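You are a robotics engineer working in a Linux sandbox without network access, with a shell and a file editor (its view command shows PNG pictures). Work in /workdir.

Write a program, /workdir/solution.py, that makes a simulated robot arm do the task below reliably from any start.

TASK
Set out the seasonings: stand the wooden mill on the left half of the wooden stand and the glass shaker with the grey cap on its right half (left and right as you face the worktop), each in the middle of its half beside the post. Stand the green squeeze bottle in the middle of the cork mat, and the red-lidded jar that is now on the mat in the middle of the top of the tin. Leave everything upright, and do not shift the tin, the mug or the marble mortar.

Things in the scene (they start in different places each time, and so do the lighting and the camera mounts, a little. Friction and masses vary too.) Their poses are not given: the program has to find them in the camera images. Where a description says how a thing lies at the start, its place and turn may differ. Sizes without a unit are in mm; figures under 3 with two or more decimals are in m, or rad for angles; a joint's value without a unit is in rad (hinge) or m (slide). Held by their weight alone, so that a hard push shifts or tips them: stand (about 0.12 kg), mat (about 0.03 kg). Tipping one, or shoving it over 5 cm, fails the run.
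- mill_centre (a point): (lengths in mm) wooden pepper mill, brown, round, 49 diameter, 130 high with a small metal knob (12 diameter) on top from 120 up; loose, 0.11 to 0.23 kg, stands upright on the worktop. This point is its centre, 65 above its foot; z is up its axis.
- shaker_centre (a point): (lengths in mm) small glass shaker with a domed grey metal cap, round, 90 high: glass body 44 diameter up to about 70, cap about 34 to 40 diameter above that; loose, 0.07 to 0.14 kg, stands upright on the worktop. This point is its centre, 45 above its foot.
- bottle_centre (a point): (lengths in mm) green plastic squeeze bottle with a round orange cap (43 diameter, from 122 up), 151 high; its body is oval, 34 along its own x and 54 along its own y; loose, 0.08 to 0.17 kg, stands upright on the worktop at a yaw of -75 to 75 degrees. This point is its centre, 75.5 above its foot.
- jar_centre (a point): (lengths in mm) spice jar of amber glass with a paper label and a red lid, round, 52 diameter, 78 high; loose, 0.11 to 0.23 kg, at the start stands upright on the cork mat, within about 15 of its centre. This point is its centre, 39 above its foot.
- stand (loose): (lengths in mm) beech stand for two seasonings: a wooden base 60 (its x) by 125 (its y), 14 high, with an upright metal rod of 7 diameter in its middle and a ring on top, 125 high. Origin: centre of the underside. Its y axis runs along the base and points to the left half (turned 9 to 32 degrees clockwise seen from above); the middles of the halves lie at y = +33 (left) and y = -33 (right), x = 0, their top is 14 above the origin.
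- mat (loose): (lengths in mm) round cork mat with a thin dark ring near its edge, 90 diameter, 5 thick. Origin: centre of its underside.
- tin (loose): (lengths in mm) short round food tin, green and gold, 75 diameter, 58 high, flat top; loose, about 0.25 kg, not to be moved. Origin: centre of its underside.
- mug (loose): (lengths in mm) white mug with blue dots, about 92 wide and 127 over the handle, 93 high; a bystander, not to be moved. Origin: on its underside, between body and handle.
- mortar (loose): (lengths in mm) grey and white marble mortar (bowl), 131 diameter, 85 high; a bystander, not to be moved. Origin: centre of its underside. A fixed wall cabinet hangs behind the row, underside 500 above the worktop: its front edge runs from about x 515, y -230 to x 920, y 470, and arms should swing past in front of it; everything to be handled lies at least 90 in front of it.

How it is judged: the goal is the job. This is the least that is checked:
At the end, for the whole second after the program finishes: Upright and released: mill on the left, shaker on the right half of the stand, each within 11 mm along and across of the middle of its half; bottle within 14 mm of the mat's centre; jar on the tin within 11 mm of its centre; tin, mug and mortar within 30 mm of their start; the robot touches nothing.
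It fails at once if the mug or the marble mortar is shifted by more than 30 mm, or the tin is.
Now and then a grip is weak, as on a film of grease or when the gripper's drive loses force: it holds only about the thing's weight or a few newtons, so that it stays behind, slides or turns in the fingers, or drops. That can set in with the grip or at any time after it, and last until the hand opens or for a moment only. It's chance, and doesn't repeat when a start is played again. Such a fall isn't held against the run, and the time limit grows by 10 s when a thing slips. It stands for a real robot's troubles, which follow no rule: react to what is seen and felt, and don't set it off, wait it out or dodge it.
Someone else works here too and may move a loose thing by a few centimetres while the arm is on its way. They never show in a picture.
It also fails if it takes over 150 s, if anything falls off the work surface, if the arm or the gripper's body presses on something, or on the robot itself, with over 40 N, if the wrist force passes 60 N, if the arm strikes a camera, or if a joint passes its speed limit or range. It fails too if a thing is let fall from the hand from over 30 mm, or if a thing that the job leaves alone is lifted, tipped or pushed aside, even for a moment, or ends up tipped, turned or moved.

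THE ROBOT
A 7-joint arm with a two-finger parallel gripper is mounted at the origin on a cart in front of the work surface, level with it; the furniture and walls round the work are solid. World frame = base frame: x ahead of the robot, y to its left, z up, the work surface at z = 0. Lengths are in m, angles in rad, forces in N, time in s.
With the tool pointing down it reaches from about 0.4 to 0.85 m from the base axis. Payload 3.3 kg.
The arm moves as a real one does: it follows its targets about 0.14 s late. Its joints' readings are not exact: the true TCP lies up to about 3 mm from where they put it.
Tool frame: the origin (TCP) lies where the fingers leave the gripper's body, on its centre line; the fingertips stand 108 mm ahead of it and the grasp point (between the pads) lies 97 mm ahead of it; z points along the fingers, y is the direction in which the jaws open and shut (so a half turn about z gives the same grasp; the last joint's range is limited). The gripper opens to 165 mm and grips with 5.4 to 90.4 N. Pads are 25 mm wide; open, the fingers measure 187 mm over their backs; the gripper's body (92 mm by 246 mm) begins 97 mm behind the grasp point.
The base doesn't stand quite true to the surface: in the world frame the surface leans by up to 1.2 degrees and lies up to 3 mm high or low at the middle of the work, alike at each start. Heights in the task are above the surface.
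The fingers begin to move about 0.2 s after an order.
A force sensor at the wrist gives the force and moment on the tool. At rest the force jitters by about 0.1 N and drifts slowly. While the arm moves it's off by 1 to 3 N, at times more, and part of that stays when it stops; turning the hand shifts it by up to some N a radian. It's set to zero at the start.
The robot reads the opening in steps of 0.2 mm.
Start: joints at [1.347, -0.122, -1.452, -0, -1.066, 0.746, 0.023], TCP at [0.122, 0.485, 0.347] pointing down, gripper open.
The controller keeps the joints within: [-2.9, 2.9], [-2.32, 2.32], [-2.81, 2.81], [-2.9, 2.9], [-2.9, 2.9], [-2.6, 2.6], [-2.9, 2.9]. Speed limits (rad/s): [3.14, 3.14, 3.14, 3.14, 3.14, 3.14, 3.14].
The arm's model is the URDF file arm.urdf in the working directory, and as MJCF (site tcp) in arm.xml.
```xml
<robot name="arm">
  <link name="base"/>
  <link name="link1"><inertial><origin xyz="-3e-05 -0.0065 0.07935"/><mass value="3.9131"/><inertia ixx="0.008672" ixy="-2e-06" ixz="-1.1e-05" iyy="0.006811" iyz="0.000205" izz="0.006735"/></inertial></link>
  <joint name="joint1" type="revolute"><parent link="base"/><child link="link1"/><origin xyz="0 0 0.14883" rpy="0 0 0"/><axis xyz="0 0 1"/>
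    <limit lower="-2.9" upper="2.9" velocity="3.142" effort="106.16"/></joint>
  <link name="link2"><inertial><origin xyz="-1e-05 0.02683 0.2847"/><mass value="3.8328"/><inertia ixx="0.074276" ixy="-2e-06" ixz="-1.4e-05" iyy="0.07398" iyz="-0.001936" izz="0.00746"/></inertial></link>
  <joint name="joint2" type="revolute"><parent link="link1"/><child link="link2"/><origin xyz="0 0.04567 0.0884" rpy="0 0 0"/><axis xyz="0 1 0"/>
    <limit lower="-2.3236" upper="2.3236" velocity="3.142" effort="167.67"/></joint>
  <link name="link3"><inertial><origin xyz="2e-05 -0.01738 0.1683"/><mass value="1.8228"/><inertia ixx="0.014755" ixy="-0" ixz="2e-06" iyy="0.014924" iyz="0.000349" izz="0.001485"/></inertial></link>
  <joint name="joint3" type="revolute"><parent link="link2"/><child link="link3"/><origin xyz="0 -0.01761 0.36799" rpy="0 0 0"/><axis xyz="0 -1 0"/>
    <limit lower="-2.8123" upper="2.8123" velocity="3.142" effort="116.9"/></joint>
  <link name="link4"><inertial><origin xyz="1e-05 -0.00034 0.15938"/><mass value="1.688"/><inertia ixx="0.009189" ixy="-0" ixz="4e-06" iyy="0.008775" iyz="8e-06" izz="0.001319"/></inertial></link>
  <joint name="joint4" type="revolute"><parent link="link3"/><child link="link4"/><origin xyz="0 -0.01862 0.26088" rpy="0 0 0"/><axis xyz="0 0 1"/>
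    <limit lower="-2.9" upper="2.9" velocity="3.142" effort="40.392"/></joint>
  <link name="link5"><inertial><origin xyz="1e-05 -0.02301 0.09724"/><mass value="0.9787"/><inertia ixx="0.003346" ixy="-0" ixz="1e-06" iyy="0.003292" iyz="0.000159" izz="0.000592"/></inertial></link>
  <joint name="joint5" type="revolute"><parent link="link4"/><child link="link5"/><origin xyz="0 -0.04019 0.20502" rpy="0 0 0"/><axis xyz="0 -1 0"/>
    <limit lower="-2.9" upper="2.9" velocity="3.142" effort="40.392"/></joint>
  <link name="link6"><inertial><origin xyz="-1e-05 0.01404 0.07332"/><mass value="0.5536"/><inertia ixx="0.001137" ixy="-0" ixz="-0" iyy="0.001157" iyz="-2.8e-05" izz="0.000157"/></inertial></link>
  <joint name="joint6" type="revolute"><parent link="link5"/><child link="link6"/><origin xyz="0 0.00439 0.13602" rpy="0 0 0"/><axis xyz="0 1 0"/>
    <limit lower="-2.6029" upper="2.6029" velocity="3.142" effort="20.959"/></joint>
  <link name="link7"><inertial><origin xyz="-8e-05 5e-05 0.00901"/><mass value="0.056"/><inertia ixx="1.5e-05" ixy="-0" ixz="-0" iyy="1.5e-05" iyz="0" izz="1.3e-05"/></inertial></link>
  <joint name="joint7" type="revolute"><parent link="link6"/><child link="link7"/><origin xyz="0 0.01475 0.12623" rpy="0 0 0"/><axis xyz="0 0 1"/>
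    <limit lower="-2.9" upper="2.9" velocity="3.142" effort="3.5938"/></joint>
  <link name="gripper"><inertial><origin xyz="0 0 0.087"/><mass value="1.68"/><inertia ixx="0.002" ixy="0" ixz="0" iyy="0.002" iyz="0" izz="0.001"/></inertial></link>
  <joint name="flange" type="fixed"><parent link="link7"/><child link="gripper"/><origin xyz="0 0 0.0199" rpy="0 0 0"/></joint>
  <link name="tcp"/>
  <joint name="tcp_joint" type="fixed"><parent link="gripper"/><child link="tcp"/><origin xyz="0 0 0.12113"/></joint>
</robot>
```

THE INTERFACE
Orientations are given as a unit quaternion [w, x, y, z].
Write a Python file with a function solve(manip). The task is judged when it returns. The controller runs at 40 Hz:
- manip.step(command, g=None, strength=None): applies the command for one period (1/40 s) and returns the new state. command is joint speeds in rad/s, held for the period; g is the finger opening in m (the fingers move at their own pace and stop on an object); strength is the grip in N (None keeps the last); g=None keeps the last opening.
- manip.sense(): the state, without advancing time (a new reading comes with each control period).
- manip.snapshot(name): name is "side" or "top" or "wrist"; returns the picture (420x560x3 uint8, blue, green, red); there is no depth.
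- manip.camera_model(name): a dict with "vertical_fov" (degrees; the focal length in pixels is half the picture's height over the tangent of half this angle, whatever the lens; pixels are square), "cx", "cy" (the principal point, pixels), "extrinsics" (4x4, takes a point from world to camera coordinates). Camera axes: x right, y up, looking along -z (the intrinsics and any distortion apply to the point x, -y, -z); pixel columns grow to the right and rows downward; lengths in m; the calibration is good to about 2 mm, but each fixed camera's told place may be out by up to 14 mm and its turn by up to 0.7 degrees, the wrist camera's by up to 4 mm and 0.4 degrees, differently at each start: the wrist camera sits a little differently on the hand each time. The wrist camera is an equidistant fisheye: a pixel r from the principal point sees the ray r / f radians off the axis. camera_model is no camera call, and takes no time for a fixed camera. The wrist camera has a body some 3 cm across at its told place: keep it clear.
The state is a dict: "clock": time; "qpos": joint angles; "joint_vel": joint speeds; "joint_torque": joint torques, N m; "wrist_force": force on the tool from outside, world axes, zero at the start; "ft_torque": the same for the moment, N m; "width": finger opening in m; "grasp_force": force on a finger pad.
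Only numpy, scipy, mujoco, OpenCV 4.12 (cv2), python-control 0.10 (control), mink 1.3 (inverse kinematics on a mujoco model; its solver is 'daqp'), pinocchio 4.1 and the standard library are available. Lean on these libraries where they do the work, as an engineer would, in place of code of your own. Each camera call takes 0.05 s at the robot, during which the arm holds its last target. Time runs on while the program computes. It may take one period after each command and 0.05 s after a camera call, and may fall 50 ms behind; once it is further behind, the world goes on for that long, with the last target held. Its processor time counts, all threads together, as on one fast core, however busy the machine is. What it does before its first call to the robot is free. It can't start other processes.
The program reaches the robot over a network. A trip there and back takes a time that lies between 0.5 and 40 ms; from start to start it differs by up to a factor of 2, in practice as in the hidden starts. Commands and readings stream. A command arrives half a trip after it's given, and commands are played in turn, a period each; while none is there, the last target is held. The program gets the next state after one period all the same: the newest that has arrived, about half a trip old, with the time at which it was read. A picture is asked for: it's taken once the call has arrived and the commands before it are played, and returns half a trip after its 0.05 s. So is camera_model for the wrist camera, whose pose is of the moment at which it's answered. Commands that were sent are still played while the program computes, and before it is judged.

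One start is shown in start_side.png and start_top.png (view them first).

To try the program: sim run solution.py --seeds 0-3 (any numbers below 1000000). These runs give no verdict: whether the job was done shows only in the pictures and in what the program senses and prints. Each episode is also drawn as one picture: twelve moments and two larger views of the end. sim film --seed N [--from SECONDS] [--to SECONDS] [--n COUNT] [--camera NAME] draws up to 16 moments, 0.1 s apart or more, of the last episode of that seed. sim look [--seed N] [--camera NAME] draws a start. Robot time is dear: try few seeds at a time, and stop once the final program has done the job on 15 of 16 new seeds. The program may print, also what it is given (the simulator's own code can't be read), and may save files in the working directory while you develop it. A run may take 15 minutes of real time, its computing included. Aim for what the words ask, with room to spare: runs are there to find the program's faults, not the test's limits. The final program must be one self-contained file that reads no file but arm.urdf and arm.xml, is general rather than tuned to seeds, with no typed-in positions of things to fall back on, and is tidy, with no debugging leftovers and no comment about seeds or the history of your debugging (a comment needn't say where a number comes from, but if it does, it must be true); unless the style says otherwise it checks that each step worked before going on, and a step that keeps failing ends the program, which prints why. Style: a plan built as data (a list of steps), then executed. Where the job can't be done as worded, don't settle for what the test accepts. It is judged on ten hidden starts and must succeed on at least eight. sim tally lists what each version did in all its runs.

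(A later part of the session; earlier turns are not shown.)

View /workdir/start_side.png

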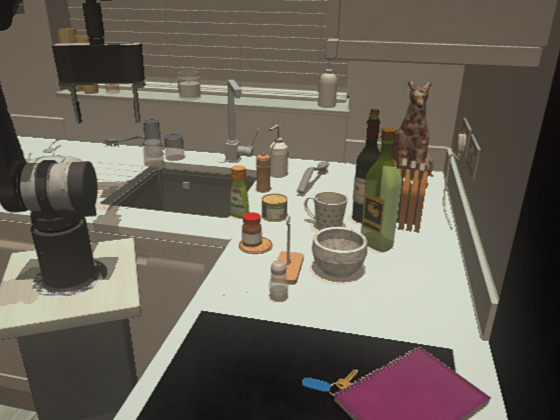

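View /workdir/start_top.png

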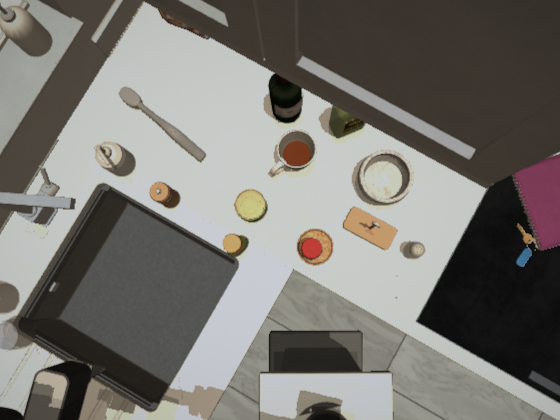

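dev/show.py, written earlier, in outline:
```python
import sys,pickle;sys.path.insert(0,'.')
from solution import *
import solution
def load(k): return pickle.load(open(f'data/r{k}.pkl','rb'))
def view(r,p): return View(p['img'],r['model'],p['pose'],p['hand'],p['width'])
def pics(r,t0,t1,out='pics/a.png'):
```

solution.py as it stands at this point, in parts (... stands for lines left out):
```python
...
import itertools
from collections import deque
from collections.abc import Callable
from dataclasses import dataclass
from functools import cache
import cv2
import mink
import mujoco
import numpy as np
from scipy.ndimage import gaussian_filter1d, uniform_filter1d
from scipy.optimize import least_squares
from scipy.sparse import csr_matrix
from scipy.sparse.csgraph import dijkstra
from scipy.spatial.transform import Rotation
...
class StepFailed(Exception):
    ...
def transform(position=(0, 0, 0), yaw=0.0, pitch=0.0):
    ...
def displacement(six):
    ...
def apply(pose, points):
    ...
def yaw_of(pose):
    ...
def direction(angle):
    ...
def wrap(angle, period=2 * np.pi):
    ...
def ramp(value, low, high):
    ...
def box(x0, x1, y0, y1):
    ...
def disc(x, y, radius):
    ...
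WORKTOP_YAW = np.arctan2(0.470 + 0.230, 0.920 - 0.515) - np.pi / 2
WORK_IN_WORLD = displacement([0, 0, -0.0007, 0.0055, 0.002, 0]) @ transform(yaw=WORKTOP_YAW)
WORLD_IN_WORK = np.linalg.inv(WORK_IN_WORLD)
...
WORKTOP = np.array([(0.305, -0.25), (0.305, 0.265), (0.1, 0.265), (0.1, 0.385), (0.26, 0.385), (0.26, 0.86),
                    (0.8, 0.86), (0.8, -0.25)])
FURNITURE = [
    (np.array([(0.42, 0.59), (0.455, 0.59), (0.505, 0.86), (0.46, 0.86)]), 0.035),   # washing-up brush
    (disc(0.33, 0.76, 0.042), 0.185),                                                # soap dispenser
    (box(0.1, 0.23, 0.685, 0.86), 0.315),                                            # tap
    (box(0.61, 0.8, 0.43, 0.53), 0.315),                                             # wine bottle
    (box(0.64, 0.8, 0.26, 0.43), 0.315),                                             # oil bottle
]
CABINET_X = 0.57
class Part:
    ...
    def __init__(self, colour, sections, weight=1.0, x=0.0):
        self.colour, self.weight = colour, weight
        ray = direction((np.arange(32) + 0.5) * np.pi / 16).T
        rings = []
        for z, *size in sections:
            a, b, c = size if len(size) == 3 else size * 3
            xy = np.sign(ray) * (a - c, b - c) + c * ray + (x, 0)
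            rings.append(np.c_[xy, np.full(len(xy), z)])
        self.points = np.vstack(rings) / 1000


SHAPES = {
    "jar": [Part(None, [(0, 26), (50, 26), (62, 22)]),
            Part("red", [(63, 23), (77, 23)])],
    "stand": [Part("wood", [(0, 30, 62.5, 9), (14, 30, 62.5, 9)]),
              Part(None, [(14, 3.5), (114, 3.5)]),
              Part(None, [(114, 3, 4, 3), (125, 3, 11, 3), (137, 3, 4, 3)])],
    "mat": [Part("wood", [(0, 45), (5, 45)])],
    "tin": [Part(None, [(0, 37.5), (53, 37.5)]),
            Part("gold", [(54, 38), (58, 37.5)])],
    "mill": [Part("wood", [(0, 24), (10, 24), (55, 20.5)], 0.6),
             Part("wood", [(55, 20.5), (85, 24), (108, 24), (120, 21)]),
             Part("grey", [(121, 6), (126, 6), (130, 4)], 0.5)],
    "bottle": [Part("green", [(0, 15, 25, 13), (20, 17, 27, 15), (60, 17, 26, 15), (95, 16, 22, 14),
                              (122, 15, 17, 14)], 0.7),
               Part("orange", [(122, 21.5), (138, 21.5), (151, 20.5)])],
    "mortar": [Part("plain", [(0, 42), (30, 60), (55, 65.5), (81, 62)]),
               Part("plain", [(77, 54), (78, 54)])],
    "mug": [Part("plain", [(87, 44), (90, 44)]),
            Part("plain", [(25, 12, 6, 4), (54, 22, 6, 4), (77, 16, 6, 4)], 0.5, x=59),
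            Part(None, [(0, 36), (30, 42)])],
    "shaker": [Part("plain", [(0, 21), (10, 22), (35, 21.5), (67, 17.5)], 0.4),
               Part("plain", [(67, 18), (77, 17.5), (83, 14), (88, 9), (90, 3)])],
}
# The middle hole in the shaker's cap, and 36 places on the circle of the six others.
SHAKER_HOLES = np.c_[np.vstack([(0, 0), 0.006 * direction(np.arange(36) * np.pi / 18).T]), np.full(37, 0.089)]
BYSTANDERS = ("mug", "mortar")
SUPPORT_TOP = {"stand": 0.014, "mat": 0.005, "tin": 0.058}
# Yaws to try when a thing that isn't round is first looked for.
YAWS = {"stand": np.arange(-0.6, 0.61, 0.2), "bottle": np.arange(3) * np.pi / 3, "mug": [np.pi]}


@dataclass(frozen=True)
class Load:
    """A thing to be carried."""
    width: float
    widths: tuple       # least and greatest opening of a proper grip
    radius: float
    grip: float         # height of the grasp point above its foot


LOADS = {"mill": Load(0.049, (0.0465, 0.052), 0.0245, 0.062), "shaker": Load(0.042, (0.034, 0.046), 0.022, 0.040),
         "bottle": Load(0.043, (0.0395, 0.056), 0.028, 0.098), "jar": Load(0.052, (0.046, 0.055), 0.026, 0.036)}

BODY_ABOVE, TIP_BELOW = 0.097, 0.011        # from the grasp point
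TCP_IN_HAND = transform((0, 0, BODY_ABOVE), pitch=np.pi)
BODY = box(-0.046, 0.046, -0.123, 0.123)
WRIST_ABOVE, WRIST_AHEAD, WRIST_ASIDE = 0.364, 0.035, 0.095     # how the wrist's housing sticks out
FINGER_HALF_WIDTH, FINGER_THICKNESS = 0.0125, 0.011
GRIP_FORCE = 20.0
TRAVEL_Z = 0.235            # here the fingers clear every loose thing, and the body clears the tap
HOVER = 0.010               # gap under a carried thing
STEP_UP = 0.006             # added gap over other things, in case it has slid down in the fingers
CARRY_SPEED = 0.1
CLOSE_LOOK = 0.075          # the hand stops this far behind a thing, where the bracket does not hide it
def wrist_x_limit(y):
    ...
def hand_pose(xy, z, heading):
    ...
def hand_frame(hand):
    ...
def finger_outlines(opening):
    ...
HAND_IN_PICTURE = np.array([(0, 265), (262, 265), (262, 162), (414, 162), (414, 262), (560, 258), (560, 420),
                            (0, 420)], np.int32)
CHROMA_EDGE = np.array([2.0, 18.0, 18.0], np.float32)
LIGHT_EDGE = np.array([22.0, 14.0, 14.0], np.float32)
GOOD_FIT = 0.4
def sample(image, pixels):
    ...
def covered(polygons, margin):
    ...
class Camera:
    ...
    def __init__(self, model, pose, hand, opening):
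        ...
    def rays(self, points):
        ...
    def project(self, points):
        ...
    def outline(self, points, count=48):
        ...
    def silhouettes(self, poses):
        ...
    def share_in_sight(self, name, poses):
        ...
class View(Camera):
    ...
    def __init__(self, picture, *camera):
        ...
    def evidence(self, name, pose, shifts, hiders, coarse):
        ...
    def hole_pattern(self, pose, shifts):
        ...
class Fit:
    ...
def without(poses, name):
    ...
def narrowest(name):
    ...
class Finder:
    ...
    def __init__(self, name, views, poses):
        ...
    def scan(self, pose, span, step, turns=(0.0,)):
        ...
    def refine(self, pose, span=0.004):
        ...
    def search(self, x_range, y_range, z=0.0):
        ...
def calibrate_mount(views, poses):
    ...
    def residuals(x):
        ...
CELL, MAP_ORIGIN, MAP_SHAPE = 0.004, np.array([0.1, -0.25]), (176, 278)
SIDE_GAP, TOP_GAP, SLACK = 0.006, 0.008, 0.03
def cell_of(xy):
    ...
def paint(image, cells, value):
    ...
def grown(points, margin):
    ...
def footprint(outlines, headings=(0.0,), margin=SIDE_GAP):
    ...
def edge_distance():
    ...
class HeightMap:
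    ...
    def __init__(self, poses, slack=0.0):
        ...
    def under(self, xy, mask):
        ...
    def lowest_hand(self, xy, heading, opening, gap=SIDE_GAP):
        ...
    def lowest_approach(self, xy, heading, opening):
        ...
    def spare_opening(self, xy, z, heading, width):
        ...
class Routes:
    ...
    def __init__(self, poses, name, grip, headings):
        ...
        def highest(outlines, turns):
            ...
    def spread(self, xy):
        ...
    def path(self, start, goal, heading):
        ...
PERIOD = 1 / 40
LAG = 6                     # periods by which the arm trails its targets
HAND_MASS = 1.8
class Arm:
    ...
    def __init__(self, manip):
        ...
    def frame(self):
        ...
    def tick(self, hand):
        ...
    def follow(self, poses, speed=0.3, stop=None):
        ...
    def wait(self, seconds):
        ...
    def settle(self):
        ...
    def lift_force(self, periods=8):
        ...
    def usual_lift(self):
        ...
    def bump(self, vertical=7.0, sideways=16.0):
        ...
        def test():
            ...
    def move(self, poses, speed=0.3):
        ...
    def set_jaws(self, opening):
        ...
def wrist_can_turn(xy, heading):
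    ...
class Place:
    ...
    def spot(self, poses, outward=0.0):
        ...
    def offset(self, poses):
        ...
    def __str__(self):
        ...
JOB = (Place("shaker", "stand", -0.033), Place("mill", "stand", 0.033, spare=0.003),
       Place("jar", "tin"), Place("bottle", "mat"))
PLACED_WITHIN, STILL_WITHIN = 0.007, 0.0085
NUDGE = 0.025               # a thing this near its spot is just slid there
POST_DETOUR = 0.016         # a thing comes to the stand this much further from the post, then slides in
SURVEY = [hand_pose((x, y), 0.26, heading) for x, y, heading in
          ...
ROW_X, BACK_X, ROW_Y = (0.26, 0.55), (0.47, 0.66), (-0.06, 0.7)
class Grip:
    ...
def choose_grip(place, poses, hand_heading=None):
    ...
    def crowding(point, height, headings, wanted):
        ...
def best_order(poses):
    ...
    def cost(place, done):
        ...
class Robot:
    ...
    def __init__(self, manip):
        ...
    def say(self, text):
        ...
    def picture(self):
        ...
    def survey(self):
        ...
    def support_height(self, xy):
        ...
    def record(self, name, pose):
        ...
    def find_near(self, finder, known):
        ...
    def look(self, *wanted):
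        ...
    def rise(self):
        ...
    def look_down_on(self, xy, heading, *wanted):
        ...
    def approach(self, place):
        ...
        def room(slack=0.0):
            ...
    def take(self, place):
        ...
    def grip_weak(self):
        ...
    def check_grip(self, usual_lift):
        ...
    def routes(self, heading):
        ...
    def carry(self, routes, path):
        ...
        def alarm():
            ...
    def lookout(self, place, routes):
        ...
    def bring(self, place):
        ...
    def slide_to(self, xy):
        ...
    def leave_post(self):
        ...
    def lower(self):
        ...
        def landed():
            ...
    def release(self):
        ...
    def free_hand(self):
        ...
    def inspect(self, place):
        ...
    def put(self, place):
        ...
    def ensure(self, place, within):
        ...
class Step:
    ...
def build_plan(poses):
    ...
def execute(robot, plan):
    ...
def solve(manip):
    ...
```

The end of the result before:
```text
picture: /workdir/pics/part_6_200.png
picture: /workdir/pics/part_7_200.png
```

```bash
cd /workdir && sed -i 's/"shaker": Load(0.042, (0.034, 0.046)/"shaker": Load(0.042, (0.030, 0.046)/; s/"jar": Load(0.052, (0.046, 0.055)/"jar": Load(0.052, (0.043, 0.055)/' solution.py && cat > dev/fuzz.py <<'E'
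import sys,traceback;sys.path.insert(0,'dev')
from show import *
KEYS="47476 26341 32097 42030 31824 82102 46030 14030 73927 28487 33279 55771 60197 50622 68075 76272 99907 8939 83505 13810 72780 85050".split()
LAY=[]
for k in KEYS:
    r=load(k); LAY.append(next(p['before'] for p in r['pics'] if p['before']))
p=r['pics'][0]; MODEL=r['model']; MOUNT=np.linalg.inv(p['hand'])@p['pose']; del r
class FA:
    def __init__(s): s.hand=SURVEY[-1].copy(); s.state={'width':.1,'grasp_force':0,'clock':0}; s.lifts=deque([0],maxlen=4); s.trail=deque([s.hand]*20,maxlen=20); s.log=[]; s.opening=.1
    def follow(s,poses,speed=.3,stop=None):
        for q in poses: s.state['clock']+=max(np.linalg.norm(q[:3]-s.hand[:3])/speed,abs(q[3]-s.hand[3])/1.5); s.hand=np.array(q); s.log.append((s.hand,s.R.held))
        s.trail.extend([s.hand]*20); return True
    move=follow
    def wait(s,t): pass
    def frame(s): return hand_frame(s.hand)
    def lift_force(s,*a): return 0 if not s.R.held else -1
    def usual_lift(s): return -1
    def bump(s): return lambda:False
    def set_jaws(s,w): s.state['width']=w or LOADS[s.R.name].width; s.state['grasp_force']=0 if w else 20
class FR(Robot):
    def __init__(s,P): s.arm=FA(); s.arm.R=s; s.model=MODEL; s.told_mount=MOUNT; s.poses=P; s.held=None; s.out=[]; s.notes=[]
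    def say(s,t): s.out.append(t)
    def look(s,*w):
        h=s.arm.frame(); c=Camera(s.model,h@MOUNT,h,s.arm.opening)
        if s.held: s.poses[s.held]=h@s.in_hand
        for n in w:
            v=c.share_in_sight(n,s.poses)
            if v<.2: s.notes.append(f'{n} sight {v:.2f}')
        return []
    def take(s,place):
        s.name=place.thing; Robot.take(s,place); e=s.grip.height-LOADS[s.name].grip
        if e>.001: s.notes.append(f'{s.name}+{e*1e3:.0f}')
        if s.grip.cost>15: s.notes.append(f'{s.name} cost {s.grip.cost:.0f}')
    def release(s):
        z=max(h[2] for h,n in s.arm.log if n==s.held)-s.grip.height
        if z>(.09 if s.held=='jar' else .05): s.notes.append(f'{s.held} high {z*1e3:.0f}')
        Robot.release(s)
def gap(P,a,b):
    H=[cv2.convexHull(apply(P[n],np.vstack([p.points for p in SHAPES[n]]))[:,:2].astype(np.float32)) for n in(a,b)]
    return min(-cv2.pointPolygonTest(H[0],(float(x),float(y)),True) for x,y in H[1][:,0])
def f(i):
    g=np.random.default_rng(i); B=LAY[i%len(LAY)]; L=['mill','shaker','bottle']
    for _ in range(200):
        P=dict(B)
        for a,b in zip(L,g.permutation(L)): P[a]=transform((*(B[b][:2,3]+g.uniform(-1,1,2)*(.025 if a=='mill' else .01)),0),g.uniform(0,np.pi))
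        for n in('stand','tin','mug','mortar'): P[n]=transform((*g.uniform(-.01,.01,2),0))@B[n]
        if min(gap(P,a,b) for a,b in itertools.combinations([n for n in P if n!='jar'],2))>.012: break
    R=FR(P)
    try: ok=execute(R,build_plan(P))
    except Exception: return f'{i} EXC '+traceback.format_exc()
    fails=[o for o in R.out if o.startswith(('failed','giving'))]
    return f'{i} {"ok" if ok else "GAVE UP"} {R.arm.state["clock"]:.0f} {R.notes} {fails[:1]}' if R.notes or fails else ''
if __name__=='__main__':
    from multiprocessing import Pool
    with Pool(4) as P: o=P.map(f,range(int(sys.argv[1])))
    print('\n'.join(x for x in o if x))
E
time OMP_NUM_THREADS=1 python dev/fuzz.py 220
```

```text
0 ok 35 ['shaker sight 0.00', 'mill sight 0.08', 'jar sight 0.00', 'jar sight 0.00', 'jar sight 0.00', 'bottle sight 0.19', 'jar sight 0.00', 'mill sight 0.12', 'shaker sight 0.00'] []
1 ok 33 ['jar sight 0.15', 'jar sight 0.00', 'jar sight 0.19', 'jar sight 0.00', 'shaker sight 0.00', 'mill sight 0.15', 'bottle sight 0.01', 'mill sight 0.11', 'shaker sight 0.00'] []
2 ok 33 ['mill sight 0.15', 'jar sight 0.00', 'jar sight 0.00', 'jar sight 0.00', 'shaker sight 0.00', 'bottle sight 0.01', 'shaker sight 0.00', 'jar sight 0.00', 'mill sight 0.10'] []
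3 ok 41 ['shaker sight 0.00', 'jar sight 0.00', 'jar sight 0.00', 'mill high 164', 'mill sight 0.18', 'bottle sight 0.00', 'mill sight 0.07', 'jar sight 0.00', 'shaker sight 0.00'] []
4 ok 34 ['jar sight 0.00', 'jar sight 0.00', 'jar sight 0.00', 'jar sight 0.00', 'mill sight 0.14', 'shaker sight 0.00', 'bottle sight 0.03', 'shaker sight 0.00', 'mill sight 0.10', 'jar sight 0.00'] []
5 ok 34 ['mill sight 0.08', 'jar sight 0.00', 'jar sight 0.00', 'jar sight 0.00', 'jar sight 0.00', 'shaker sight 0.00', 'bottle sight 0.02', 'shaker sight 0.00', 'jar sight 0.00', 'mill sight 0.08'] []
6 ok 39 ['mill sight 0.17', 'jar sight 0.00', 'jar sight 0.00', 'jar sight 0.00', 'shaker high 186', 'shaker sight 0.00', 'bottle sight 0.02', 'mill sight 0.17'] []
7 ok 38 ['jar sight 0.00', 'jar sight 0.00', 'jar sight 0.00', 'bottle sight 0.20', 'mill sight 0.17', 'shaker sight 0.00', 'mill sight 0.10', 'bottle sight 0.03', 'jar sight 0.00'] []
8 ok 36 ['jar sight 0.00', 'jar sight 0.00', 'jar sight 0.00', 'bottle sight 0.02', 'mill sight 0.17', 'shaker sight 0.00', 'mill sight 0.08', 'bottle sight 0.01', 'jar sight 0.00'] []
9 ok 33 ['jar sight 0.00', 'jar sight 0.00', 'shaker sight 0.00', 'mill sight 0.17', 'shaker sight 0.00', 'bottle sight 0.20', 'jar sight 0.19'] []
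10 ok 32 ['shaker sight 0.00', 'mill sight 0.14', 'jar sight 0.00', 'jar sight 0.02', 'jar sight 0.00', 'mill sight 0.17', 'shaker sight 0.00'] []
11 ok 31 ['jar sight 0.00', 'jar sight 0.00', 'bottle sight 0.02', 'shaker sight 0.00', 'mill sight 0.18', 'shaker sight 0.00'] []
12 ok 39 ['mill sight 0.08', 'jar sight 0.00', 'jar sight 0.00', 'jar sight 0.00', 'jar sight 0.00', 'shaker sight 0.00', 'bottle sight 0.20', 'shaker sight 0.00', 'mill sight 0.15'] []
13 ok 36 ['jar sight 0.00', 'jar sight 0.00', 'jar sight 0.00', 'shaker sight 0.00', 'bottle sight 0.02', 'mill sight 0.15', 'bottle sight 0.20', 'shaker sight 0.00', 'jar sight 0.19'] []
14 ok 43 ['shaker sight 0.00', 'jar sight 0.00', 'jar sight 0.00', 'jar sight 0.00', 'jar sight 0.00', 'bottle high 58', 'bottle sight 0.01', 'mill sight 0.17', 'shaker sight 0.00'] []
15 ok 37 ['jar sight 0.00', 'jar sight 0.00', 'mill sight 0.14', 'shaker sight 0.00', 'bottle sight 0.01', 'shaker sight 0.00', 'mill sight 0.10', 'jar sight 0.00'] []
16 ok 40 ['jar sight 0.00', 'jar sight 0.00', 'jar sight 0.00', 'jar sight 0.00', 'bottle high 74', 'bottle sight 0.00', 'shaker sight 0.00', 'mill sight 0.17', 'shaker sight 0.00'] []
17 ok 36 ['jar sight 0.00', 'jar sight 0.00', 'shaker sight 0.00', 'bottle sight 0.01', 'mill sight 0.08', 'bottle sight 0.04', 'shaker sight 0.00', 'jar sight 0.00'] []
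18 ok 39 ['shaker sight 0.00', 'jar sight 0.00', 'jar sight 0.00', 'mill sight 0.15', 'shaker sight 0.00'] []
19 ok 36 ['jar sight 0.00', 'jar sight 0.00', 'jar sight 0.00', 'jar sight 0.00', 'shaker sight 0.00', 'mill sight 0.07', 'mill sight 0.17', 'shaker sight 0.00'] []
20 ok 38 ['mill sight 0.08', 'jar sight 0.00', 'jar sight 0.00', 'jar sight 0.00', 'jar sight 0.00', 'bottle sight 0.01', 'shaker sight 0.00', 'bottle sight 0.01', 'jar sight 0.00', 'mill sight 0.08'] []
21 ok 37 ['mill sight 0.08', 'shaker sight 0.00', 'jar sight 0.00', 'jar sight 0.00', 'jar sight 0.00', 'bottle sight 0.01', 'shaker sight 0.00', 'mill sight 0.10'] []
22 ok 42 ['shaker sight 0.00', 'jar sight 0.00', 'jar sight 0.00', 'bottle sight 0.20', 'mill sight 0.14', 'bottle sight 0.20', 'jar sight 0.00', 'shaker sight 0.01'] []
23 ok 34 ['jar sight 0.15', 'jar sight 0.00', 'jar sight 0.15', 'jar sight 0.00', 'shaker sight 0.00', 'mill sight 0.15', 'shaker sight 0.00', 'bottle sight 0.03'] []
24 ok 36 ['shaker sight 0.00', 'mill sight 0.08', 'jar sight 0.00', 'jar sight 0.00', 'jar sight 0.00', 'bottle sight 0.00', 'mill sight 0.16', 'shaker sight 0.00'] []
25 ok 36 ['jar sight 0.00', 'jar sight 0.00', 'jar sight 0.00', 'bottle sight 0.00', 'mill sight 0.15', 'shaker sight 0.00', 'mill sight 0.18', 'bottle sight 0.20'] []
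26 ok 36 ['jar sight 0.00', 'jar sight 0.00', 'jar sight 0.00', 'bottle sight 0.20', 'shaker sight 0.00', 'mill sight 0.15', 'shaker sight 0.00', 'bottle sight 0.01'] []
27 ok 35 ['jar sight 0.00', 'jar sight 0.00', 'jar sight 0.00', 'jar sight 0.00', 'mill sight 0.14', 'shaker sight 0.00', 'bottle sight 0.20', 'shaker sight 0.00', 'mill sight 0.17'] []
28 ok 39 ['shaker sight 0.00', 'jar sight 0.00', 'jar sight 0.00', 'jar sight 0.10', 'mill sight 0.15', 'bottle sight 0.01', 'mill sight 0.14', 'jar sight 0.00', 'shaker sight 0.00'] []
29 ok 34 ['jar sight 0.00', 'jar sight 0.00', 'jar sight 0.00', 'jar sight 0.00', 'mill sight 0.10', 'shaker sight 0.00', 'mill sight 0.17'] []
30 ok 30 ['mill sight 0.08', 'shaker sight 0.00', 'jar sight 0.00', 'jar sight 0.00', 'bottle sight 0.01', 'jar sight 0.00', 'shaker sight 0.00', 'mill sight 0.10'] []
31 ok 39 ['mill high 74', 'mill sight 0.08', 'jar sight 0.00', 'jar sight 0.00', 'jar sight 0.00', 'bottle sight 0.01', 'shaker sight 0.00', 'bottle sight 0.02', 'jar sight 0.00', 'mill sight 0.08'] []
32 ok 31 ['shaker sight 0.00', 'jar sight 0.00', 'jar sight 0.00', 'jar sight 0.00', 'bottle sight 0.03', 'mill sight 0.17', 'shaker sight 0.00'] []
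33 ok 33 ['shaker sight 0.00', 'jar sight 0.00', 'jar sight 0.00', 'jar sight 0.00', 'bottle sight 0.01', 'mill sight 0.08', 'bottle sight 0.01', 'jar sight 0.00', 'shaker sight 0.00'] []
34 ok 39 ['mill sight 0.08', 'jar sight 0.00', 'jar sight 0.00', 'jar sight 0.00', 'jar sight 0.00', 'shaker sight 0.00', 'bottle sight 0.20', 'shaker sight 0.00', 'mill sight 0.17'] []
35 ok 32 ['jar sight 0.00', 'jar sight 0.00', 'jar sight 0.00', 'shaker sight 0.00', 'mill sight 0.14', 'mill sight 0.15', 'shaker sight 0.00'] []
36 ok 31 ['shaker sight 0.00', 'jar sight 0.00', 'jar sight 0.00', 'jar sight 0.00', 'mill sight 0.08', 'bottle sight 0.02', 'mill sight 0.15', 'shaker sight 0.00'] []
37 ok 40 ['jar sight 0.00', 'shaker sight 0.00', 'mill sight 0.17', 'mill sight 0.17', 'shaker sight 0.00'] []
38 ok 37 ['jar sight 0.00', 'jar sight 0.00', 'jar sight 0.00', 'jar sight 0.00', 'bottle sight 0.01', 'shaker sight 0.00', 'mill sight 0.17', 'shaker sight 0.00'] []
39 ok 36 ['jar sight 0.00', 'jar sight 0.00', 'shaker sight 0.00', 'bottle sight 0.01', 'mill sight 0.08', 'bottle sight 0.03', 'shaker sight 0.00', 'jar sight 0.00'] []
40 ok 36 ['mill sight 0.08', 'jar sight 0.00', 'jar sight 0.00', 'bottle sight 0.20', 'shaker sight 0.00', 'jar sight 0.19', 'mill sight 0.17'] []
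41 ok 38 ['jar sight 0.00', 'jar sight 0.00', 'jar sight 0.00', 'shaker sight 0.00', 'mill sight 0.18', 'bottle sight 0.01', 'mill sight 0.10', 'shaker sight 0.00'] []
42 ok 35 ['mill sight 0.17', 'jar sight 0.00', 'jar sight 0.00', 'jar sight 0.00', 'jar sight 0.00', 'bottle sight 0.02', 'shaker sight 0.00', 'bottle sight 0.01', 'jar sight 0.00', 'mill sight 0.08'] []
43 ok 33 ['jar sight 0.00', 'jar sight 0.00', 'jar sight 0.00', 'shaker sight 0.00', 'mill sight 0.15', 'bottle sight 0.20', 'shaker sight 0.00', 'jar sight 0.19'] []
44 ok 35 ['shaker sight 0.00', 'jar sight 0.00', 'jar sight 0.00', 'bottle sight 0.20', 'mill sight 0.17', 'bottle sight 0.20', 'shaker sight 0.00'] []
45 ok 36 ['jar sight 0.15', 'jar sight 0.00', 'jar sight 0.00', 'bottle sight 0.01', 'shaker sight 0.00', 'mill sight 0.15', 'shaker sight 0.01', 'bottle sight 0.04'] []
46 ok 40 ['jar sight 0.00', 'jar sight 0.00', 'jar high 120', 'jar sight 0.00', 'bottle sight 0.01', 'mill high 98', 'mill sight 0.15', 'shaker sight 0.00', 'mill sight 0.08', 'bottle sight 0.03', 'jar sight 0.00'] []
47 ok 40 ['mill sight 0.16', 'jar sight 0.00', 'jar sight 0.00', 'bottle sight 0.00', 'shaker sight 0.00', 'bottle sight 0.20', 'mill sight 0.18'] []
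48 ok 37 ['jar sight 0.00', 'jar sight 0.00', 'jar sight 0.00', 'shaker sight 0.00', 'mill sight 0.15', 'mill sight 0.15', 'shaker sight 0.00', 'jar sight 0.00'] []
49 ok 34 ['jar sight 0.00', 'jar sight 0.00', 'jar sight 0.00', 'jar sight 0.00', 'bottle sight 0.01', 'shaker sight 0.00', 'mill sight 0.17', 'shaker sight 0.00', 'bottle sight 0.20'] []
50 ok 34 ['mill sight 0.18', 'shaker sight 0.00', 'jar sight 0.00', 'jar sight 0.00', 'jar sight 0.00', 'jar sight 0.00', 'shaker sight 0.00', 'mill sight 0.15'] []
51 ok 38 ['jar sight 0.00', 'jar sight 0.00', 'jar sight 0.00', 'jar sight 0.00', 'mill sight 0.15', 'bottle sight 0.01', 'shaker sight 0.00', 'bottle sight 0.01', 'mill sight 0.07', 'jar sight 0.00'] []
52 ok 33 ['jar sight 0.00', 'jar sight 0.00', 'jar sight 0.00', 'bottle sight 0.01', 'mill sight 0.08', 'shaker sight 0.00', 'mill sight 0.17'] []
53 ok 31 ['jar sight 0.00', 'jar sight 0.00', 'jar sight 0.08', 'mill high 74', 'mill sight 0.08', 'shaker sight 0.00', 'mill sight 0.18'] []
54 ok 40 ['shaker sight 0.00', 'jar sight 0.00', 'jar sight 0.02', 'jar sight 0.00', 'bottle sight 0.00', 'mill sight 0.17', 'bottle sight 0.20', 'shaker sight 0.00'] []
55 ok 34 ['jar sight 0.00', 'jar sight 0.00', 'jar sight 0.00', 'bottle sight 0.01', 'mill sight 0.08', 'shaker sight 0.00', 'mill sight 0.17', 'bottle sight 0.20'] []
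56 ok 34 ['shaker sight 0.00', 'jar sight 0.00', 'jar sight 0.00', 'jar sight 0.00', 'jar sight 0.00', 'mill sight 0.14', 'bottle sight 0.20', 'mill sight 0.08', 'jar sight 0.00', 'shaker sight 0.00'] []
57 ok 36 ['mill sight 0.15', 'jar sight 0.00', 'jar sight 0.00', 'shaker sight 0.01', 'bottle sight 0.20', 'shaker sight 0.00', 'mill sight 0.03'] []
58 ok 39 ['mill sight 0.08', 'shaker sight 0.00', 'jar sight 0.00', 'jar sight 0.00', 'jar sight 0.00', 'bottle sight 0.20', 'jar sight 0.00', 'shaker sight 0.00', 'mill sight 0.17'] []
59 ok 38 ['jar sight 0.00', 'mill cost 22', 'mill sight 0.10', 'shaker sight 0.00', 'shaker sight 0.00', 'mill sight 0.13'] []
60 ok 34 ['shaker+24', 'shaker sight 0.00', 'mill sight 0.15', 'jar sight 0.00', 'jar sight 0.00', 'mill sight 0.00', 'shaker sight 0.01'] []
61 ok 37 ['jar sight 0.00', 'jar sight 0.00', 'shaker+12', 'shaker sight 0.00', 'bottle sight 0.01', 'mill sight 0.08', 'bottle sight 0.03', 'shaker sight 0.00', 'jar sight 0.00'] []
62 ok 37 ['jar sight 0.00', 'jar sight 0.00', 'jar sight 0.00', 'jar sight 0.00', 'bottle sight 0.01', 'shaker+24', 'shaker sight 0.00', 'mill sight 0.17', 'shaker sight 0.00', 'bottle sight 0.20', 'jar sight 0.19'] []
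63 ok 36 ['mill sight 0.08', 'jar sight 0.00', 'jar sight 0.00', 'jar sight 0.00', 'shaker sight 0.00', 'mill sight 0.17'] []
64 ok 39 ['mill sight 0.08', 'jar sight 0.00', 'jar sight 0.00', 'jar sight 0.00', 'bottle sight 0.20', 'shaker sight 0.00', 'bottle sight 0.01', 'jar sight 0.00', 'mill sight 0.08'] []
65 ok 35 ['jar sight 0.00', 'jar sight 0.00', 'jar sight 0.00', 'bottle sight 0.01', 'shaker sight 0.00', 'mill sight 0.14', 'shaker sight 0.01', 'bottle sight 0.20', 'jar sight 0.19'] []
66 ok 39 ['jar sight 0.00', 'jar sight 0.00', 'mill sight 0.17', 'bottle sight 0.20', 'shaker sight 0.00', 'bottle sight 0.00', 'mill sight 0.08', 'jar sight 0.00'] []
67 ok 34 ['jar sight 0.15', 'jar sight 0.00', 'jar sight 0.00', 'bottle sight 0.03', 'shaker sight 0.00', 'mill sight 0.15', 'shaker sight 0.00', 'bottle sight 0.03'] []
68 ok 37 ['jar sight 0.00', 'jar sight 0.00', 'jar sight 0.00', 'mill high 111', 'mill sight 0.08', 'shaker sight 0.00', 'mill sight 0.17'] []
69 ok 39 ['mill sight 0.16', 'jar sight 0.00', 'jar sight 0.00', 'jar sight 0.00', 'bottle sight 0.20', 'shaker sight 0.00', 'bottle sight 0.20', 'mill sight 0.18'] []
70 ok 36 ['jar sight 0.00', 'jar sight 0.00', 'jar sight 0.00', 'shaker+12', 'shaker sight 0.00', 'mill sight 0.18', 'bottle sight 0.03', 'mill sight 0.08', 'shaker sight 0.00', 'jar sight 0.00'] []
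71 ok 36 ['jar sight 0.00', 'jar sight 0.00', 'jar sight 0.00', 'jar sight 0.00', 'bottle sight 0.01', 'shaker sight 0.00', 'mill sight 0.17', 'shaker sight 0.00', 'bottle sight 0.20'] []
72 ok 39 ['mill sight 0.08', 'jar sight 0.00', 'jar sight 0.00', 'jar sight 0.10', 'shaker sight 0.00', 'shaker sight 0.00', 'mill sight 0.17'] []
73 ok 38 ['jar sight 0.00', 'jar sight 0.00', 'jar sight 0.00', 'jar sight 0.00', 'bottle sight 0.00', 'mill sight 0.17', 'shaker sight 0.00', 'mill sight 0.10', 'bottle sight 0.01', 'jar sight 0.00'] []
74 ok 32 ['jar sight 0.00', 'jar sight 0.00', 'jar sight 0.00', 'bottle sight 0.01', 'mill sight 0.08', 'shaker sight 0.00', 'mill sight 0.15', 'bottle sight 0.01', 'jar sight 0.00'] []
75 ok 36 ['jar sight 0.00', 'jar sight 0.00', 'jar sight 0.02', 'bottle sight 0.20', 'shaker sight 0.00', 'mill high 74', 'mill sight 0.17', 'shaker sight 0.00', 'jar sight 0.19'] []
76 ok 33 ['shaker high 99', 'shaker sight 0.00', 'mill sight 0.14', 'jar sight 0.00', 'jar sight 0.02', 'jar sight 0.00', 'jar sight 0.00', 'mill sight 0.05', 'shaker sight 0.00'] []
77 ok 39 ['mill sight 0.08', 'jar sight 0.00', 'jar sight 0.00', 'jar sight 0.00', 'jar sight 0.00', 'shaker sight 0.00', 'mill sight 0.17'] []
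78 ok 36 ['jar sight 0.00', 'jar sight 0.00', 'jar sight 0.00', 'bottle sight 0.01', 'shaker sight 0.00', 'mill sight 0.18', 'shaker sight 0.00', 'bottle sight 0.20'] []
79 ok 36 ['jar sight 0.00', 'jar sight 0.00', 'jar sight 0.00', 'jar sight 0.00', 'mill sight 0.14', 'shaker sight 0.00', 'bottle sight 0.03', 'shaker sight 0.00', 'mill sight 0.11', 'jar sight 0.00'] []
80 ok 32 ['shaker sight 0.00', 'jar sight 0.00', 'jar sight 0.00', 'jar sight 0.00', 'mill sight 0.08', 'bottle sight 0.01', 'mill sight 0.15', 'shaker sight 0.00'] []
81 ok 40 ['jar sight 0.00', 'shaker sight 0.00', 'mill cost 23', 'mill sight 0.14', 'mill sight 0.15', 'shaker sight 0.00'] []
82 ok 42 ['shaker sight 0.00', 'jar sight 0.04', 'jar sight 0.00', 'bottle sight 0.20', 'mill sight 0.18', 'shaker sight 0.00'] []
83 ok 33 ['shaker sight 0.00', 'jar sight 0.00', 'jar sight 0.00', 'mill sight 0.14', 'bottle sight 0.02', 'mill sight 0.10', 'jar sight 0.00', 'shaker sight 0.00'] []
84 ok 38 ['jar sight 0.00', 'jar sight 0.00', 'jar sight 0.00', 'jar sight 0.00', 'bottle sight 0.03', 'shaker sight 0.00', 'mill sight 0.17', 'shaker sight 0.00', 'jar sight 0.19'] []
85 ok 39 ['shaker sight 0.00', 'jar sight 0.00', 'jar sight 0.00', 'jar sight 0.00', 'jar sight 0.00', 'mill sight 0.15', 'bottle sight 0.20', 'mill sight 0.18', 'shaker sight 0.00'] []
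86 ok 31 ['shaker sight 0.00', 'jar sight 0.00', 'jar sight 0.00', 'jar sight 0.00', 'bottle sight 0.01', 'mill sight 0.08', 'bottle sight 0.02', 'jar sight 0.00', 'shaker sight 0.00'] []
87 ok 34 ['mill sight 0.08', 'jar sight 0.00', 'jar sight 0.00', 'jar sight 0.00', 'jar+24', 'jar sight 0.00', 'shaker sight 0.00', 'bottle sight 0.01', 'shaker sight 0.00', 'mill sight 0.05'] []
< truncated lines 89-137 >
...er sight 0.00', 'mill sight 0.14', 'jar sight 0.00', 'jar sight 0.00', 'bottle sight 0.02', 'jar sight 0.00', 'mill sight 0.14', 'shaker sight 0.00'] []
137 ok 35 ['jar sight 0.00', 'jar sight 0.00', 'jar sight 0.00', 'jar sight 0.00', 'bottle sight 0.01', 'shaker sight 0.00', 'mill sight 0.17', 'shaker sight 0.00', 'bottle sight 0.20'] []
138 ok 30 ['shaker sight 0.00', 'mill sight 0.08', 'jar sight 0.00', 'jar sight 0.00', 'jar sight 0.00', 'bottle sight 0.01', 'jar sight 0.00', 'mill sight 0.10', 'shaker sight 0.00'] []
139 ok 36 ['jar sight 0.00', 'jar sight 0.00', 'jar sight 0.00', 'shaker sight 0.00', 'bottle high 102', 'bottle sight 0.01', 'mill sight 0.15', 'shaker sight 0.00'] []
140 ok 33 ['mill sight 0.14', 'shaker sight 0.00', 'jar sight 0.00', 'jar sight 0.00', 'shaker sight 0.00', 'mill sight 0.17'] []
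141 ok 32 ['shaker sight 0.00', 'jar sight 0.00', 'jar sight 0.00', 'jar sight 0.00', 'mill sight 0.17', 'bottle sight 0.02', 'mill sight 0.15', 'jar sight 0.00', 'shaker sight 0.00'] []
142 ok 35 ['jar sight 0.00', 'jar sight 0.00', 'jar sight 0.00', 'shaker sight 0.00', 'mill sight 0.17', 'shaker sight 0.00'] []
143 ok 31 ['mill sight 0.08', 'shaker sight 0.00', 'jar sight 0.00', 'jar sight 0.00', 'jar sight 0.00', 'shaker sight 0.00', 'mill sight 0.04'] []
144 ok 40 ['mill sight 0.08', 'jar sight 0.00', 'jar sight 0.00', 'jar sight 0.00', 'jar sight 0.00', 'shaker sight 0.00', 'bottle sight 0.20', 'shaker sight 0.00', 'mill sight 0.18'] []
145 ok 39 ['mill sight 0.15', 'jar sight 0.00', 'jar sight 0.00', 'jar sight 0.00', 'shaker sight 0.00', 'bottle sight 0.01', 'shaker sight 0.00', 'jar sight 0.00', 'mill sight 0.08'] []
146 ok 42 ['jar sight 0.00', 'jar sight 0.00', 'jar sight 0.00', 'shaker sight 0.00', 'bottle sight 0.20', 'mill sight 0.15', 'bottle sight 0.01', 'shaker sight 0.00', 'jar sight 0.00'] []
147 ok 36 ['jar sight 0.00', 'jar sight 0.00', 'jar sight 0.17', 'jar sight 0.00', 'mill sight 0.15', 'shaker sight 0.00', 'bottle sight 0.03', 'shaker sight 0.00', 'mill sight 0.12'] []
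148 ok 30 ['mill high 51', 'mill sight 0.14', 'shaker sight 0.00', 'jar sight 0.00', 'jar sight 0.00', 'bottle sight 0.02', 'jar sight 0.00', 'shaker sight 0.00', 'mill sight 0.14'] []
149 ok 34 ['jar sight 0.00', 'jar sight 0.00', 'shaker+12', 'shaker sight 0.00', 'bottle sight 0.03', 'mill sight 0.08', 'bottle sight 0.02', 'shaker sight 0.00', 'jar sight 0.00'] []
150 ok 39 ['shaker sight 0.00', 'jar sight 0.00', 'jar sight 0.00', 'jar sight 0.00', 'mill sight 0.17', 'jar sight 0.19', 'shaker sight 0.00'] []
151 ok 38 ['jar sight 0.00', 'jar sight 0.00', 'jar sight 0.00', 'bottle sight 0.01', 'mill sight 0.17', 'shaker sight 0.00', 'mill sight 0.17'] []
152 ok 32 ['jar sight 0.00', 'jar sight 0.00', 'jar sight 0.00', 'jar sight 0.00', 'bottle sight 0.01', 'mill sight 0.08', 'shaker sight 0.00', 'mill sight 0.17', 'bottle sight 0.20', 'jar sight 0.00'] []
153 ok 35 ['jar sight 0.00', 'jar sight 0.00', 'jar sight 0.00', 'jar sight 0.00', 'shaker sight 0.00', 'mill sight 0.08', 'bottle sight 0.20', 'mill sight 0.17', 'shaker sight 0.00'] []
154 ok 41 ['shaker sight 0.00', 'jar sight 0.00', 'jar sight 0.00', 'bottle sight 0.00', 'mill sight 0.08', 'bottle sight 0.00', 'jar sight 0.00', 'shaker sight 0.00'] []
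155 ok 31 ['jar sight 0.15', 'jar sight 0.00', 'jar sight 0.19', 'jar sight 0.00', 'shaker sight 0.00', 'mill sight 0.14', 'bottle sight 0.20', 'mill sight 0.15', 'shaker sight 0.00'] []
156 ok 36 ['jar sight 0.00', 'jar sight 0.00', 'jar sight 0.00', 'jar sight 0.00', 'shaker+12', 'shaker sight 0.01', 'mill high 52', 'mill sight 0.08', 'bottle sight 0.20', 'mill sight 0.18', 'shaker sight 0.00'] []
157 ok 39 ['jar sight 0.00', 'jar sight 0.00', 'jar sight 0.00', 'bottle sight 0.00', 'mill sight 0.15', 'shaker sight 0.00', 'mill sight 0.18', 'bottle sight 0.20'] []
158 ok 35 ['jar sight 0.00', 'jar sight 0.00', 'jar sight 0.00', 'shaker+12', 'shaker sight 0.00', 'mill sight 0.08', 'bottle sight 0.02', 'mill sight 0.15', 'shaker sight 0.00', 'jar sight 0.00'] []
159 ok 32 ['jar sight 0.00', 'jar sight 0.00', 'jar sight 0.00', 'jar sight 0.00', 'mill sight 0.17', 'shaker sight 0.00', 'mill sight 0.08', 'bottle sight 0.01', 'jar sight 0.00'] []
160 ok 37 ['mill sight 0.17', 'jar sight 0.00', 'jar sight 0.00', 'jar sight 0.00', 'bottle sight 0.20', 'shaker high 186', 'shaker sight 0.00', 'bottle sight 0.03', 'mill sight 0.17'] []
161 ok 33 ['jar sight 0.00', 'jar sight 0.00', 'jar sight 0.00', 'jar sight 0.00', 'mill sight 0.16', 'shaker sight 0.00', 'bottle sight 0.02', 'shaker sight 0.00', 'mill sight 0.15', 'jar sight 0.00'] []
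162 ok 36 ['shaker sight 0.00', 'mill sight 0.08', 'jar sight 0.00', 'jar sight 0.00', 'jar sight 0.00', 'bottle sight 0.01', 'jar sight 0.00', 'mill sight 0.10', 'shaker sight 0.00'] []
163 ok 35 ['jar sight 0.00', 'jar sight 0.00', 'jar sight 0.00', 'jar sight 0.00', 'bottle sight 0.20', 'shaker sight 0.00', 'mill high 74', 'mill sight 0.17', 'shaker sight 0.00', 'jar sight 0.19'] []
164 ok 32 ['jar sight 0.00', 'jar sight 0.00', 'jar sight 0.00', 'jar sight 0.00', 'shaker sight 0.00', 'bottle sight 0.01', 'mill sight 0.14', 'bottle sight 0.01', 'shaker sight 0.00'] []
165 ok 39 ['mill sight 0.08', 'jar sight 0.00', 'jar sight 0.00', 'jar sight 0.00', 'jar sight 0.00', 'shaker+24', 'shaker sight 0.00', 'bottle sight 0.02', 'jar sight 0.00', 'mill sight 0.08'] []
166 ok 34 ['shaker sight 0.00', 'mill sight 0.14', 'jar sight 0.00', 'jar sight 0.00', 'jar sight 0.00', 'jar sight 0.00', 'mill sight 0.17', 'shaker sight 0.00'] []
167 ok 34 ['jar sight 0.00', 'jar sight 0.00', 'jar sight 0.00', 'shaker sight 0.00', 'mill sight 0.08', 'mill sight 0.03', 'shaker sight 0.00'] []
168 ok 35 ['shaker high 74', 'shaker sight 0.00', 'mill high 74', 'mill sight 0.14', 'jar sight 0.00', 'jar sight 0.00', 'jar sight 0.00', 'bottle sight 0.20', 'mill sight 0.15', 'shaker sight 0.00'] []
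169 ok 36 ['jar sight 0.19', 'jar sight 0.19', 'mill sight 0.18', 'shaker sight 0.00', 'shaker sight 0.00', 'mill sight 0.17'] []
170 ok 40 ['shaker sight 0.00', 'jar sight 0.00', 'jar sight 0.00', 'jar sight 0.00', 'jar sight 0.00', 'mill high 51', 'mill sight 0.17', 'bottle sight 0.01', 'mill sight 0.15', 'jar sight 0.00', 'shaker sight 0.00'] []
171 ok 35 ['jar sight 0.00', 'jar sight 0.00', 'shaker sight 0.00', 'mill sight 0.17', 'bottle sight 0.01', 'mill sight 0.13', 'shaker sight 0.00', 'jar sight 0.00'] []
172 ok 29 ['mill high 51', 'mill sight 0.08', 'shaker sight 0.00', 'jar sight 0.00', 'jar sight 0.00', 'jar sight 0.00', 'shaker sight 0.00', 'mill sight 0.17'] []
173 ok 38 ['shaker sight 0.00', 'jar sight 0.00', 'jar sight 0.00', 'jar sight 0.00', 'jar sight 0.00', 'mill sight 0.08', 'bottle sight 0.20', 'mill sight 0.17', 'shaker sight 0.00'] []
174 ok 33 ['jar sight 0.00', 'jar sight 0.00', 'jar sight 0.00', 'bottle sight 0.20', 'mill sight 0.08', 'shaker sight 0.00', 'mill sight 0.17', 'jar sight 0.00'] []
175 ok 34 ['mill sight 0.08', 'jar sight 0.00', 'jar sight 0.00', 'jar sight 0.00', 'jar+24', 'jar sight 0.00', 'shaker sight 0.00', 'bottle sight 0.01', 'shaker sight 0.00', 'jar sight 0.00', 'mill sight 0.05'] []
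176 ok 40 ['mill sight 0.08', 'shaker sight 0.00', 'jar sight 0.00', 'jar sight 0.00', 'jar sight 0.00', 'bottle sight 0.20', 'jar sight 0.00', 'shaker sight 0.00', 'mill sight 0.11'] []
177 ok 35 ['jar sight 0.15', 'jar sight 0.00', 'jar sight 0.00', 'bottle sight 0.01', 'shaker sight 0.00', 'mill sight 0.14', 'shaker sight 0.00', 'bottle sight 0.02'] []
178 ok 36 ['mill high 98', 'mill sight 0.16', 'jar sight 0.00', 'jar sight 0.00', 'jar sight 0.00', 'shaker sight 0.00', 'shaker sight 0.00', 'jar sight 0.00', 'mill sight 0.15'] []
179 ok 37 ['jar sight 0.00', 'jar sight 0.00', 'jar sight 0.00', 'mill sight 0.15', 'shaker sight 0.00', 'mill sight 0.15'] []
180 ok 36 ['mill sight 0.15', 'jar sight 0.00', 'jar sight 0.00', 'jar sight 0.00', 'shaker sight 0.00', 'bottle sight 0.20', 'shaker sight 0.00', 'mill sight 0.05'] []
181 ok 34 ['jar sight 0.00', 'jar sight 0.00', 'jar sight 0.00', 'jar sight 0.00', 'bottle sight 0.20', 'shaker sight 0.00', 'mill sight 0.17', 'shaker sight 0.00'] []
182 ok 30 ['shaker sight 0.00', 'mill sight 0.08', 'jar sight 0.00', 'jar sight 0.00', 'jar sight 0.00', 'bottle sight 0.03', 'jar sight 0.00', 'mill sight 0.08', 'shaker sight 0.00'] []
183 ok 34 ['jar sight 0.00', 'jar sight 0.00', 'jar sight 0.00', 'mill sight 0.08', 'bottle sight 0.03', 'shaker sight 0.00', 'mill sight 0.17'] []
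184 ok 30 ['jar sight 0.00', 'jar sight 0.00', 'jar sight 0.00', 'bottle sight 0.01', 'mill+12', 'mill sight 0.14', 'shaker sight 0.01', 'mill sight 0.14', 'bottle sight 0.01', 'jar sight 0.00'] []
185 ok 31 ['shaker sight 0.00', 'jar sight 0.00', 'jar sight 0.00', 'mill sight 0.08', 'bottle sight 0.00', 'jar sight 0.00', 'shaker sight 0.00'] []
186 ok 33 ['shaker sight 0.00', 'mill sight 0.15', 'jar sight 0.00', 'jar sight 0.00', 'jar sight 0.00', 'bottle sight 0.20', 'mill sight 0.17', 'shaker sight 0.00'] []
187 ok 35 ['mill sight 0.18', 'shaker sight 0.00', 'jar sight 0.00', 'jar sight 0.00', 'jar sight 0.00', 'jar sight 0.00', 'bottle sight 0.03', 'jar sight 0.00', 'shaker sight 0.00', 'mill sight 0.11'] []
188 ok 36 ['shaker sight 0.00', 'jar sight 0.00', 'jar sight 0.00', 'jar sight 0.00', 'jar sight 0.00', 'bottle sight 0.20', 'mill sight 0.18', 'bottle sight 0.20', 'shaker sight 0.00'] []
189 ok 36 ['mill sight 0.15', 'jar sight 0.00', 'jar sight 0.00', 'jar sight 0.00', 'shaker sight 0.00', 'bottle sight 0.01', 'shaker sight 0.00', 'jar sight 0.00', 'mill sight 0.08'] []
190 ok 41 ['shaker sight 0.00', 'jar sight 0.00', 'jar sight 0.00', 'jar sight 0.00', 'mill high 94', 'mill sight 0.18', 'mill sight 0.18', 'shaker sight 0.00'] []
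191 ok 37 ['jar sight 0.00', 'mill sight 0.14', 'shaker sight 0.00', 'shaker sight 0.00', 'mill sight 0.17'] []
192 ok 42 ['shaker sight 0.00', 'jar sight 0.00', 'jar sight 0.00', 'jar sight 0.12', 'bottle sight 0.01', 'mill sight 0.17', 'shaker sight 0.00'] []
193 ok 35 ['jar sight 0.00', 'jar sight 0.00', 'shaker+12', 'shaker sight 0.00', 'bottle sight 0.20', 'mill sight 0.08', 'bottle sight 0.03', 'shaker sight 0.00', 'jar sight 0.00'] []
194 ok 39 ['jar sight 0.00', 'jar sight 0.00', 'jar sight 0.00', 'bottle sight 0.01', 'shaker+24', 'shaker sight 0.00', 'mill sight 0.17', 'shaker sight 0.00', 'bottle sight 0.20', 'jar sight 0.19'] []
195 ok 34 ['mill sight 0.08', 'jar sight 0.00', 'jar sight 0.00', 'jar sight 0.00', 'shaker sight 0.00', 'bottle sight 0.00', 'shaker sight 0.00', 'mill sight 0.08'] []
196 ok 38 ['mill sight 0.08', 'shaker sight 0.00', 'jar sight 0.00', 'jar sight 0.00', 'jar sight 0.00', 'shaker sight 0.00', 'mill sight 0.17'] []
197 ok 37 ['shaker sight 0.00', 'jar sight 0.00', 'jar sight 0.00', 'jar sight 0.00', 'bottle sight 0.03', 'mill sight 0.15', 'bottle sight 0.20', 'jar sight 0.19', 'shaker sight 0.01'] []
198 ok 41 ['shaker sight 0.00', 'jar sight 0.00', 'jar sight 0.00', 'jar sight 0.00', 'bottle sight 0.20', 'mill sight 0.08', 'bottle sight 0.00', 'jar sight 0.00', 'shaker sight 0.00'] []
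199 ok 41 ['shaker cost 22', 'shaker high 74', 'shaker sight 0.00', 'jar sight 0.00', 'jar sight 0.12', 'jar sight 0.00', 'mill high 164', 'mill sight 0.14', 'bottle sight 0.03', 'mill sight 0.07', 'jar sight 0.00', 'shaker sight 0.00'] []
200 ok 36 ['shaker sight 0.00', 'mill high 98', 'mill sight 0.17', 'jar sight 0.00', 'jar sight 0.00', 'mill sight 0.15', 'shaker sight 0.01'] []
201 ok 39 ['jar sight 0.00', 'jar sight 0.00', 'jar sight 0.00', 'mill sight 0.15', 'shaker sight 0.00', 'mill sight 0.18', 'bottle sight 0.20'] []
202 ok 41 ['mill high 153', 'mill sight 0.15', 'jar sight 0.00', 'jar sight 0.00', 'jar sight 0.00', 'shaker sight 0.00', 'shaker sight 0.00', 'mill sight 0.18'] []
203 ok 36 ['jar sight 0.00', 'jar sight 0.00', 'jar sight 0.00', 'jar sight 0.00', 'bottle sight 0.03', 'mill sight 0.14', 'shaker sight 0.00', 'mill sight 0.17'] []
204 ok 38 ['mill sight 0.08', 'jar sight 0.00', 'jar sight 0.17', 'jar sight 0.00', 'bottle sight 0.03', 'shaker sight 0.00', 'bottle sight 0.02', 'mill sight 0.17'] []
205 ok 38 ['jar sight 0.00', 'jar sight 0.00', 'jar sight 0.00', 'jar sight 0.00', 'mill sight 0.15', 'shaker sight 0.00', 'mill sight 0.08', 'bottle sight 0.03', 'jar sight 0.00'] []
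206 ok 33 ['jar sight 0.00', 'jar sight 0.00', 'jar sight 0.00', 'bottle sight 0.02', 'mill sight 0.08', 'shaker sight 0.01', 'mill sight 0.15', 'bottle sight 0.01', 'jar sight 0.00'] []
207 ok 35 ['shaker sight 0.00', 'jar sight 0.00', 'jar sight 0.00', 'jar sight 0.00', 'jar sight 0.00', 'mill high 74', 'mill sight 0.18', 'bottle sight 0.20', 'mill sight 0.04', 'jar sight 0.04', 'shaker sight 0.00'] []
208 ok 35 ['jar sight 0.00', 'jar sight 0.00', 'jar sight 0.00', 'jar sight 0.00', 'bottle sight 0.02', 'shaker sight 0.00', 'mill sight 0.17', 'shaker sight 0.00'] []
209 ok 31 ['mill sight 0.07', 'shaker sight 0.00', 'jar sight 0.00', 'jar sight 0.00', 'jar sight 0.00', 'jar sight 0.15', 'shaker sight 0.00', 'mill sight 0.03'] []
210 ok 39 ['shaker sight 0.00', 'jar sight 0.00', 'jar sight 0.00', 'jar sight 0.00', 'jar sight 0.00', 'bottle sight 0.03', 'mill sight 0.08', 'bottle sight 0.01', 'jar sight 0.00', 'shaker sight 0.00'] []
211 ok 36 ['jar sight 0.00', 'jar sight 0.00', 'jar sight 0.00', 'shaker sight 0.00', 'bottle sight 0.01', 'mill sight 0.15', 'shaker sight 0.00', 'jar sight 0.19'] []
212 ok 37 ['jar sight 0.00', 'jar sight 0.00', 'jar sight 0.00', 'jar sight 0.00', 'shaker high 116', 'shaker sight 0.00', 'mill high 94', 'mill sight 0.17', 'bottle sight 0.02', 'mill sight 0.10', 'shaker sight 0.00', 'jar sight 0.00'] []
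213 ok 39 ['jar sight 0.00', 'shaker sight 0.00', 'mill sight 0.14', 'bottle sight 0.03', 'mill sight 0.10', 'shaker sight 0.00'] []
214 ok 34 ['mill high 164', 'mill sight 0.18', 'shaker sight 0.00', 'jar sight 0.00', 'jar sight 0.00', 'shaker sight 0.00', 'mill sight 0.17'] []
215 ok 34 ['shaker sight 0.00', 'jar sight 0.00', 'jar sight 0.00', 'mill sight 0.17', 'bottle sight 0.01', 'mill sight 0.00', 'shaker sight 0.01'] []
216 ok 40 ['shaker sight 0.00', 'jar sight 0.00', 'jar sight 0.00', 'jar sight 0.00', 'bottle sight 0.02', 'mill sight 0.17', 'bottle sight 0.20', 'jar sight 0.19', 'shaker sight 0.00'] []
217 ok 37 ['shaker sight 0.00', 'jar sight 0.00', 'jar sight 0.00', 'jar sight 0.00', 'jar sight 0.00', 'mill sight 0.17', 'bottle sight 0.20', 'mill sight 0.17', 'shaker sight 0.00'] []
218 ok 32 ['shaker sight 0.00', 'jar sight 0.00', 'jar sight 0.00', 'jar sight 0.00', 'jar sight 0.00', 'bottle sight 0.20', 'mill sight 0.08', 'bottle sight 0.01', 'jar sight 0.00', 'shaker sight 0.00'] []
219 ok 36 ['shaker sight 0.00', 'jar sight 0.00', 'jar sight 0.00', 'mill sight 0.15', 'bottle sight 0.01', 'mill sight 0.08', 'jar sight 0.00', 'shaker sight 0.00'] []

real	1m36.825s
user	6m14.499s
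sys	0m0.238s
```

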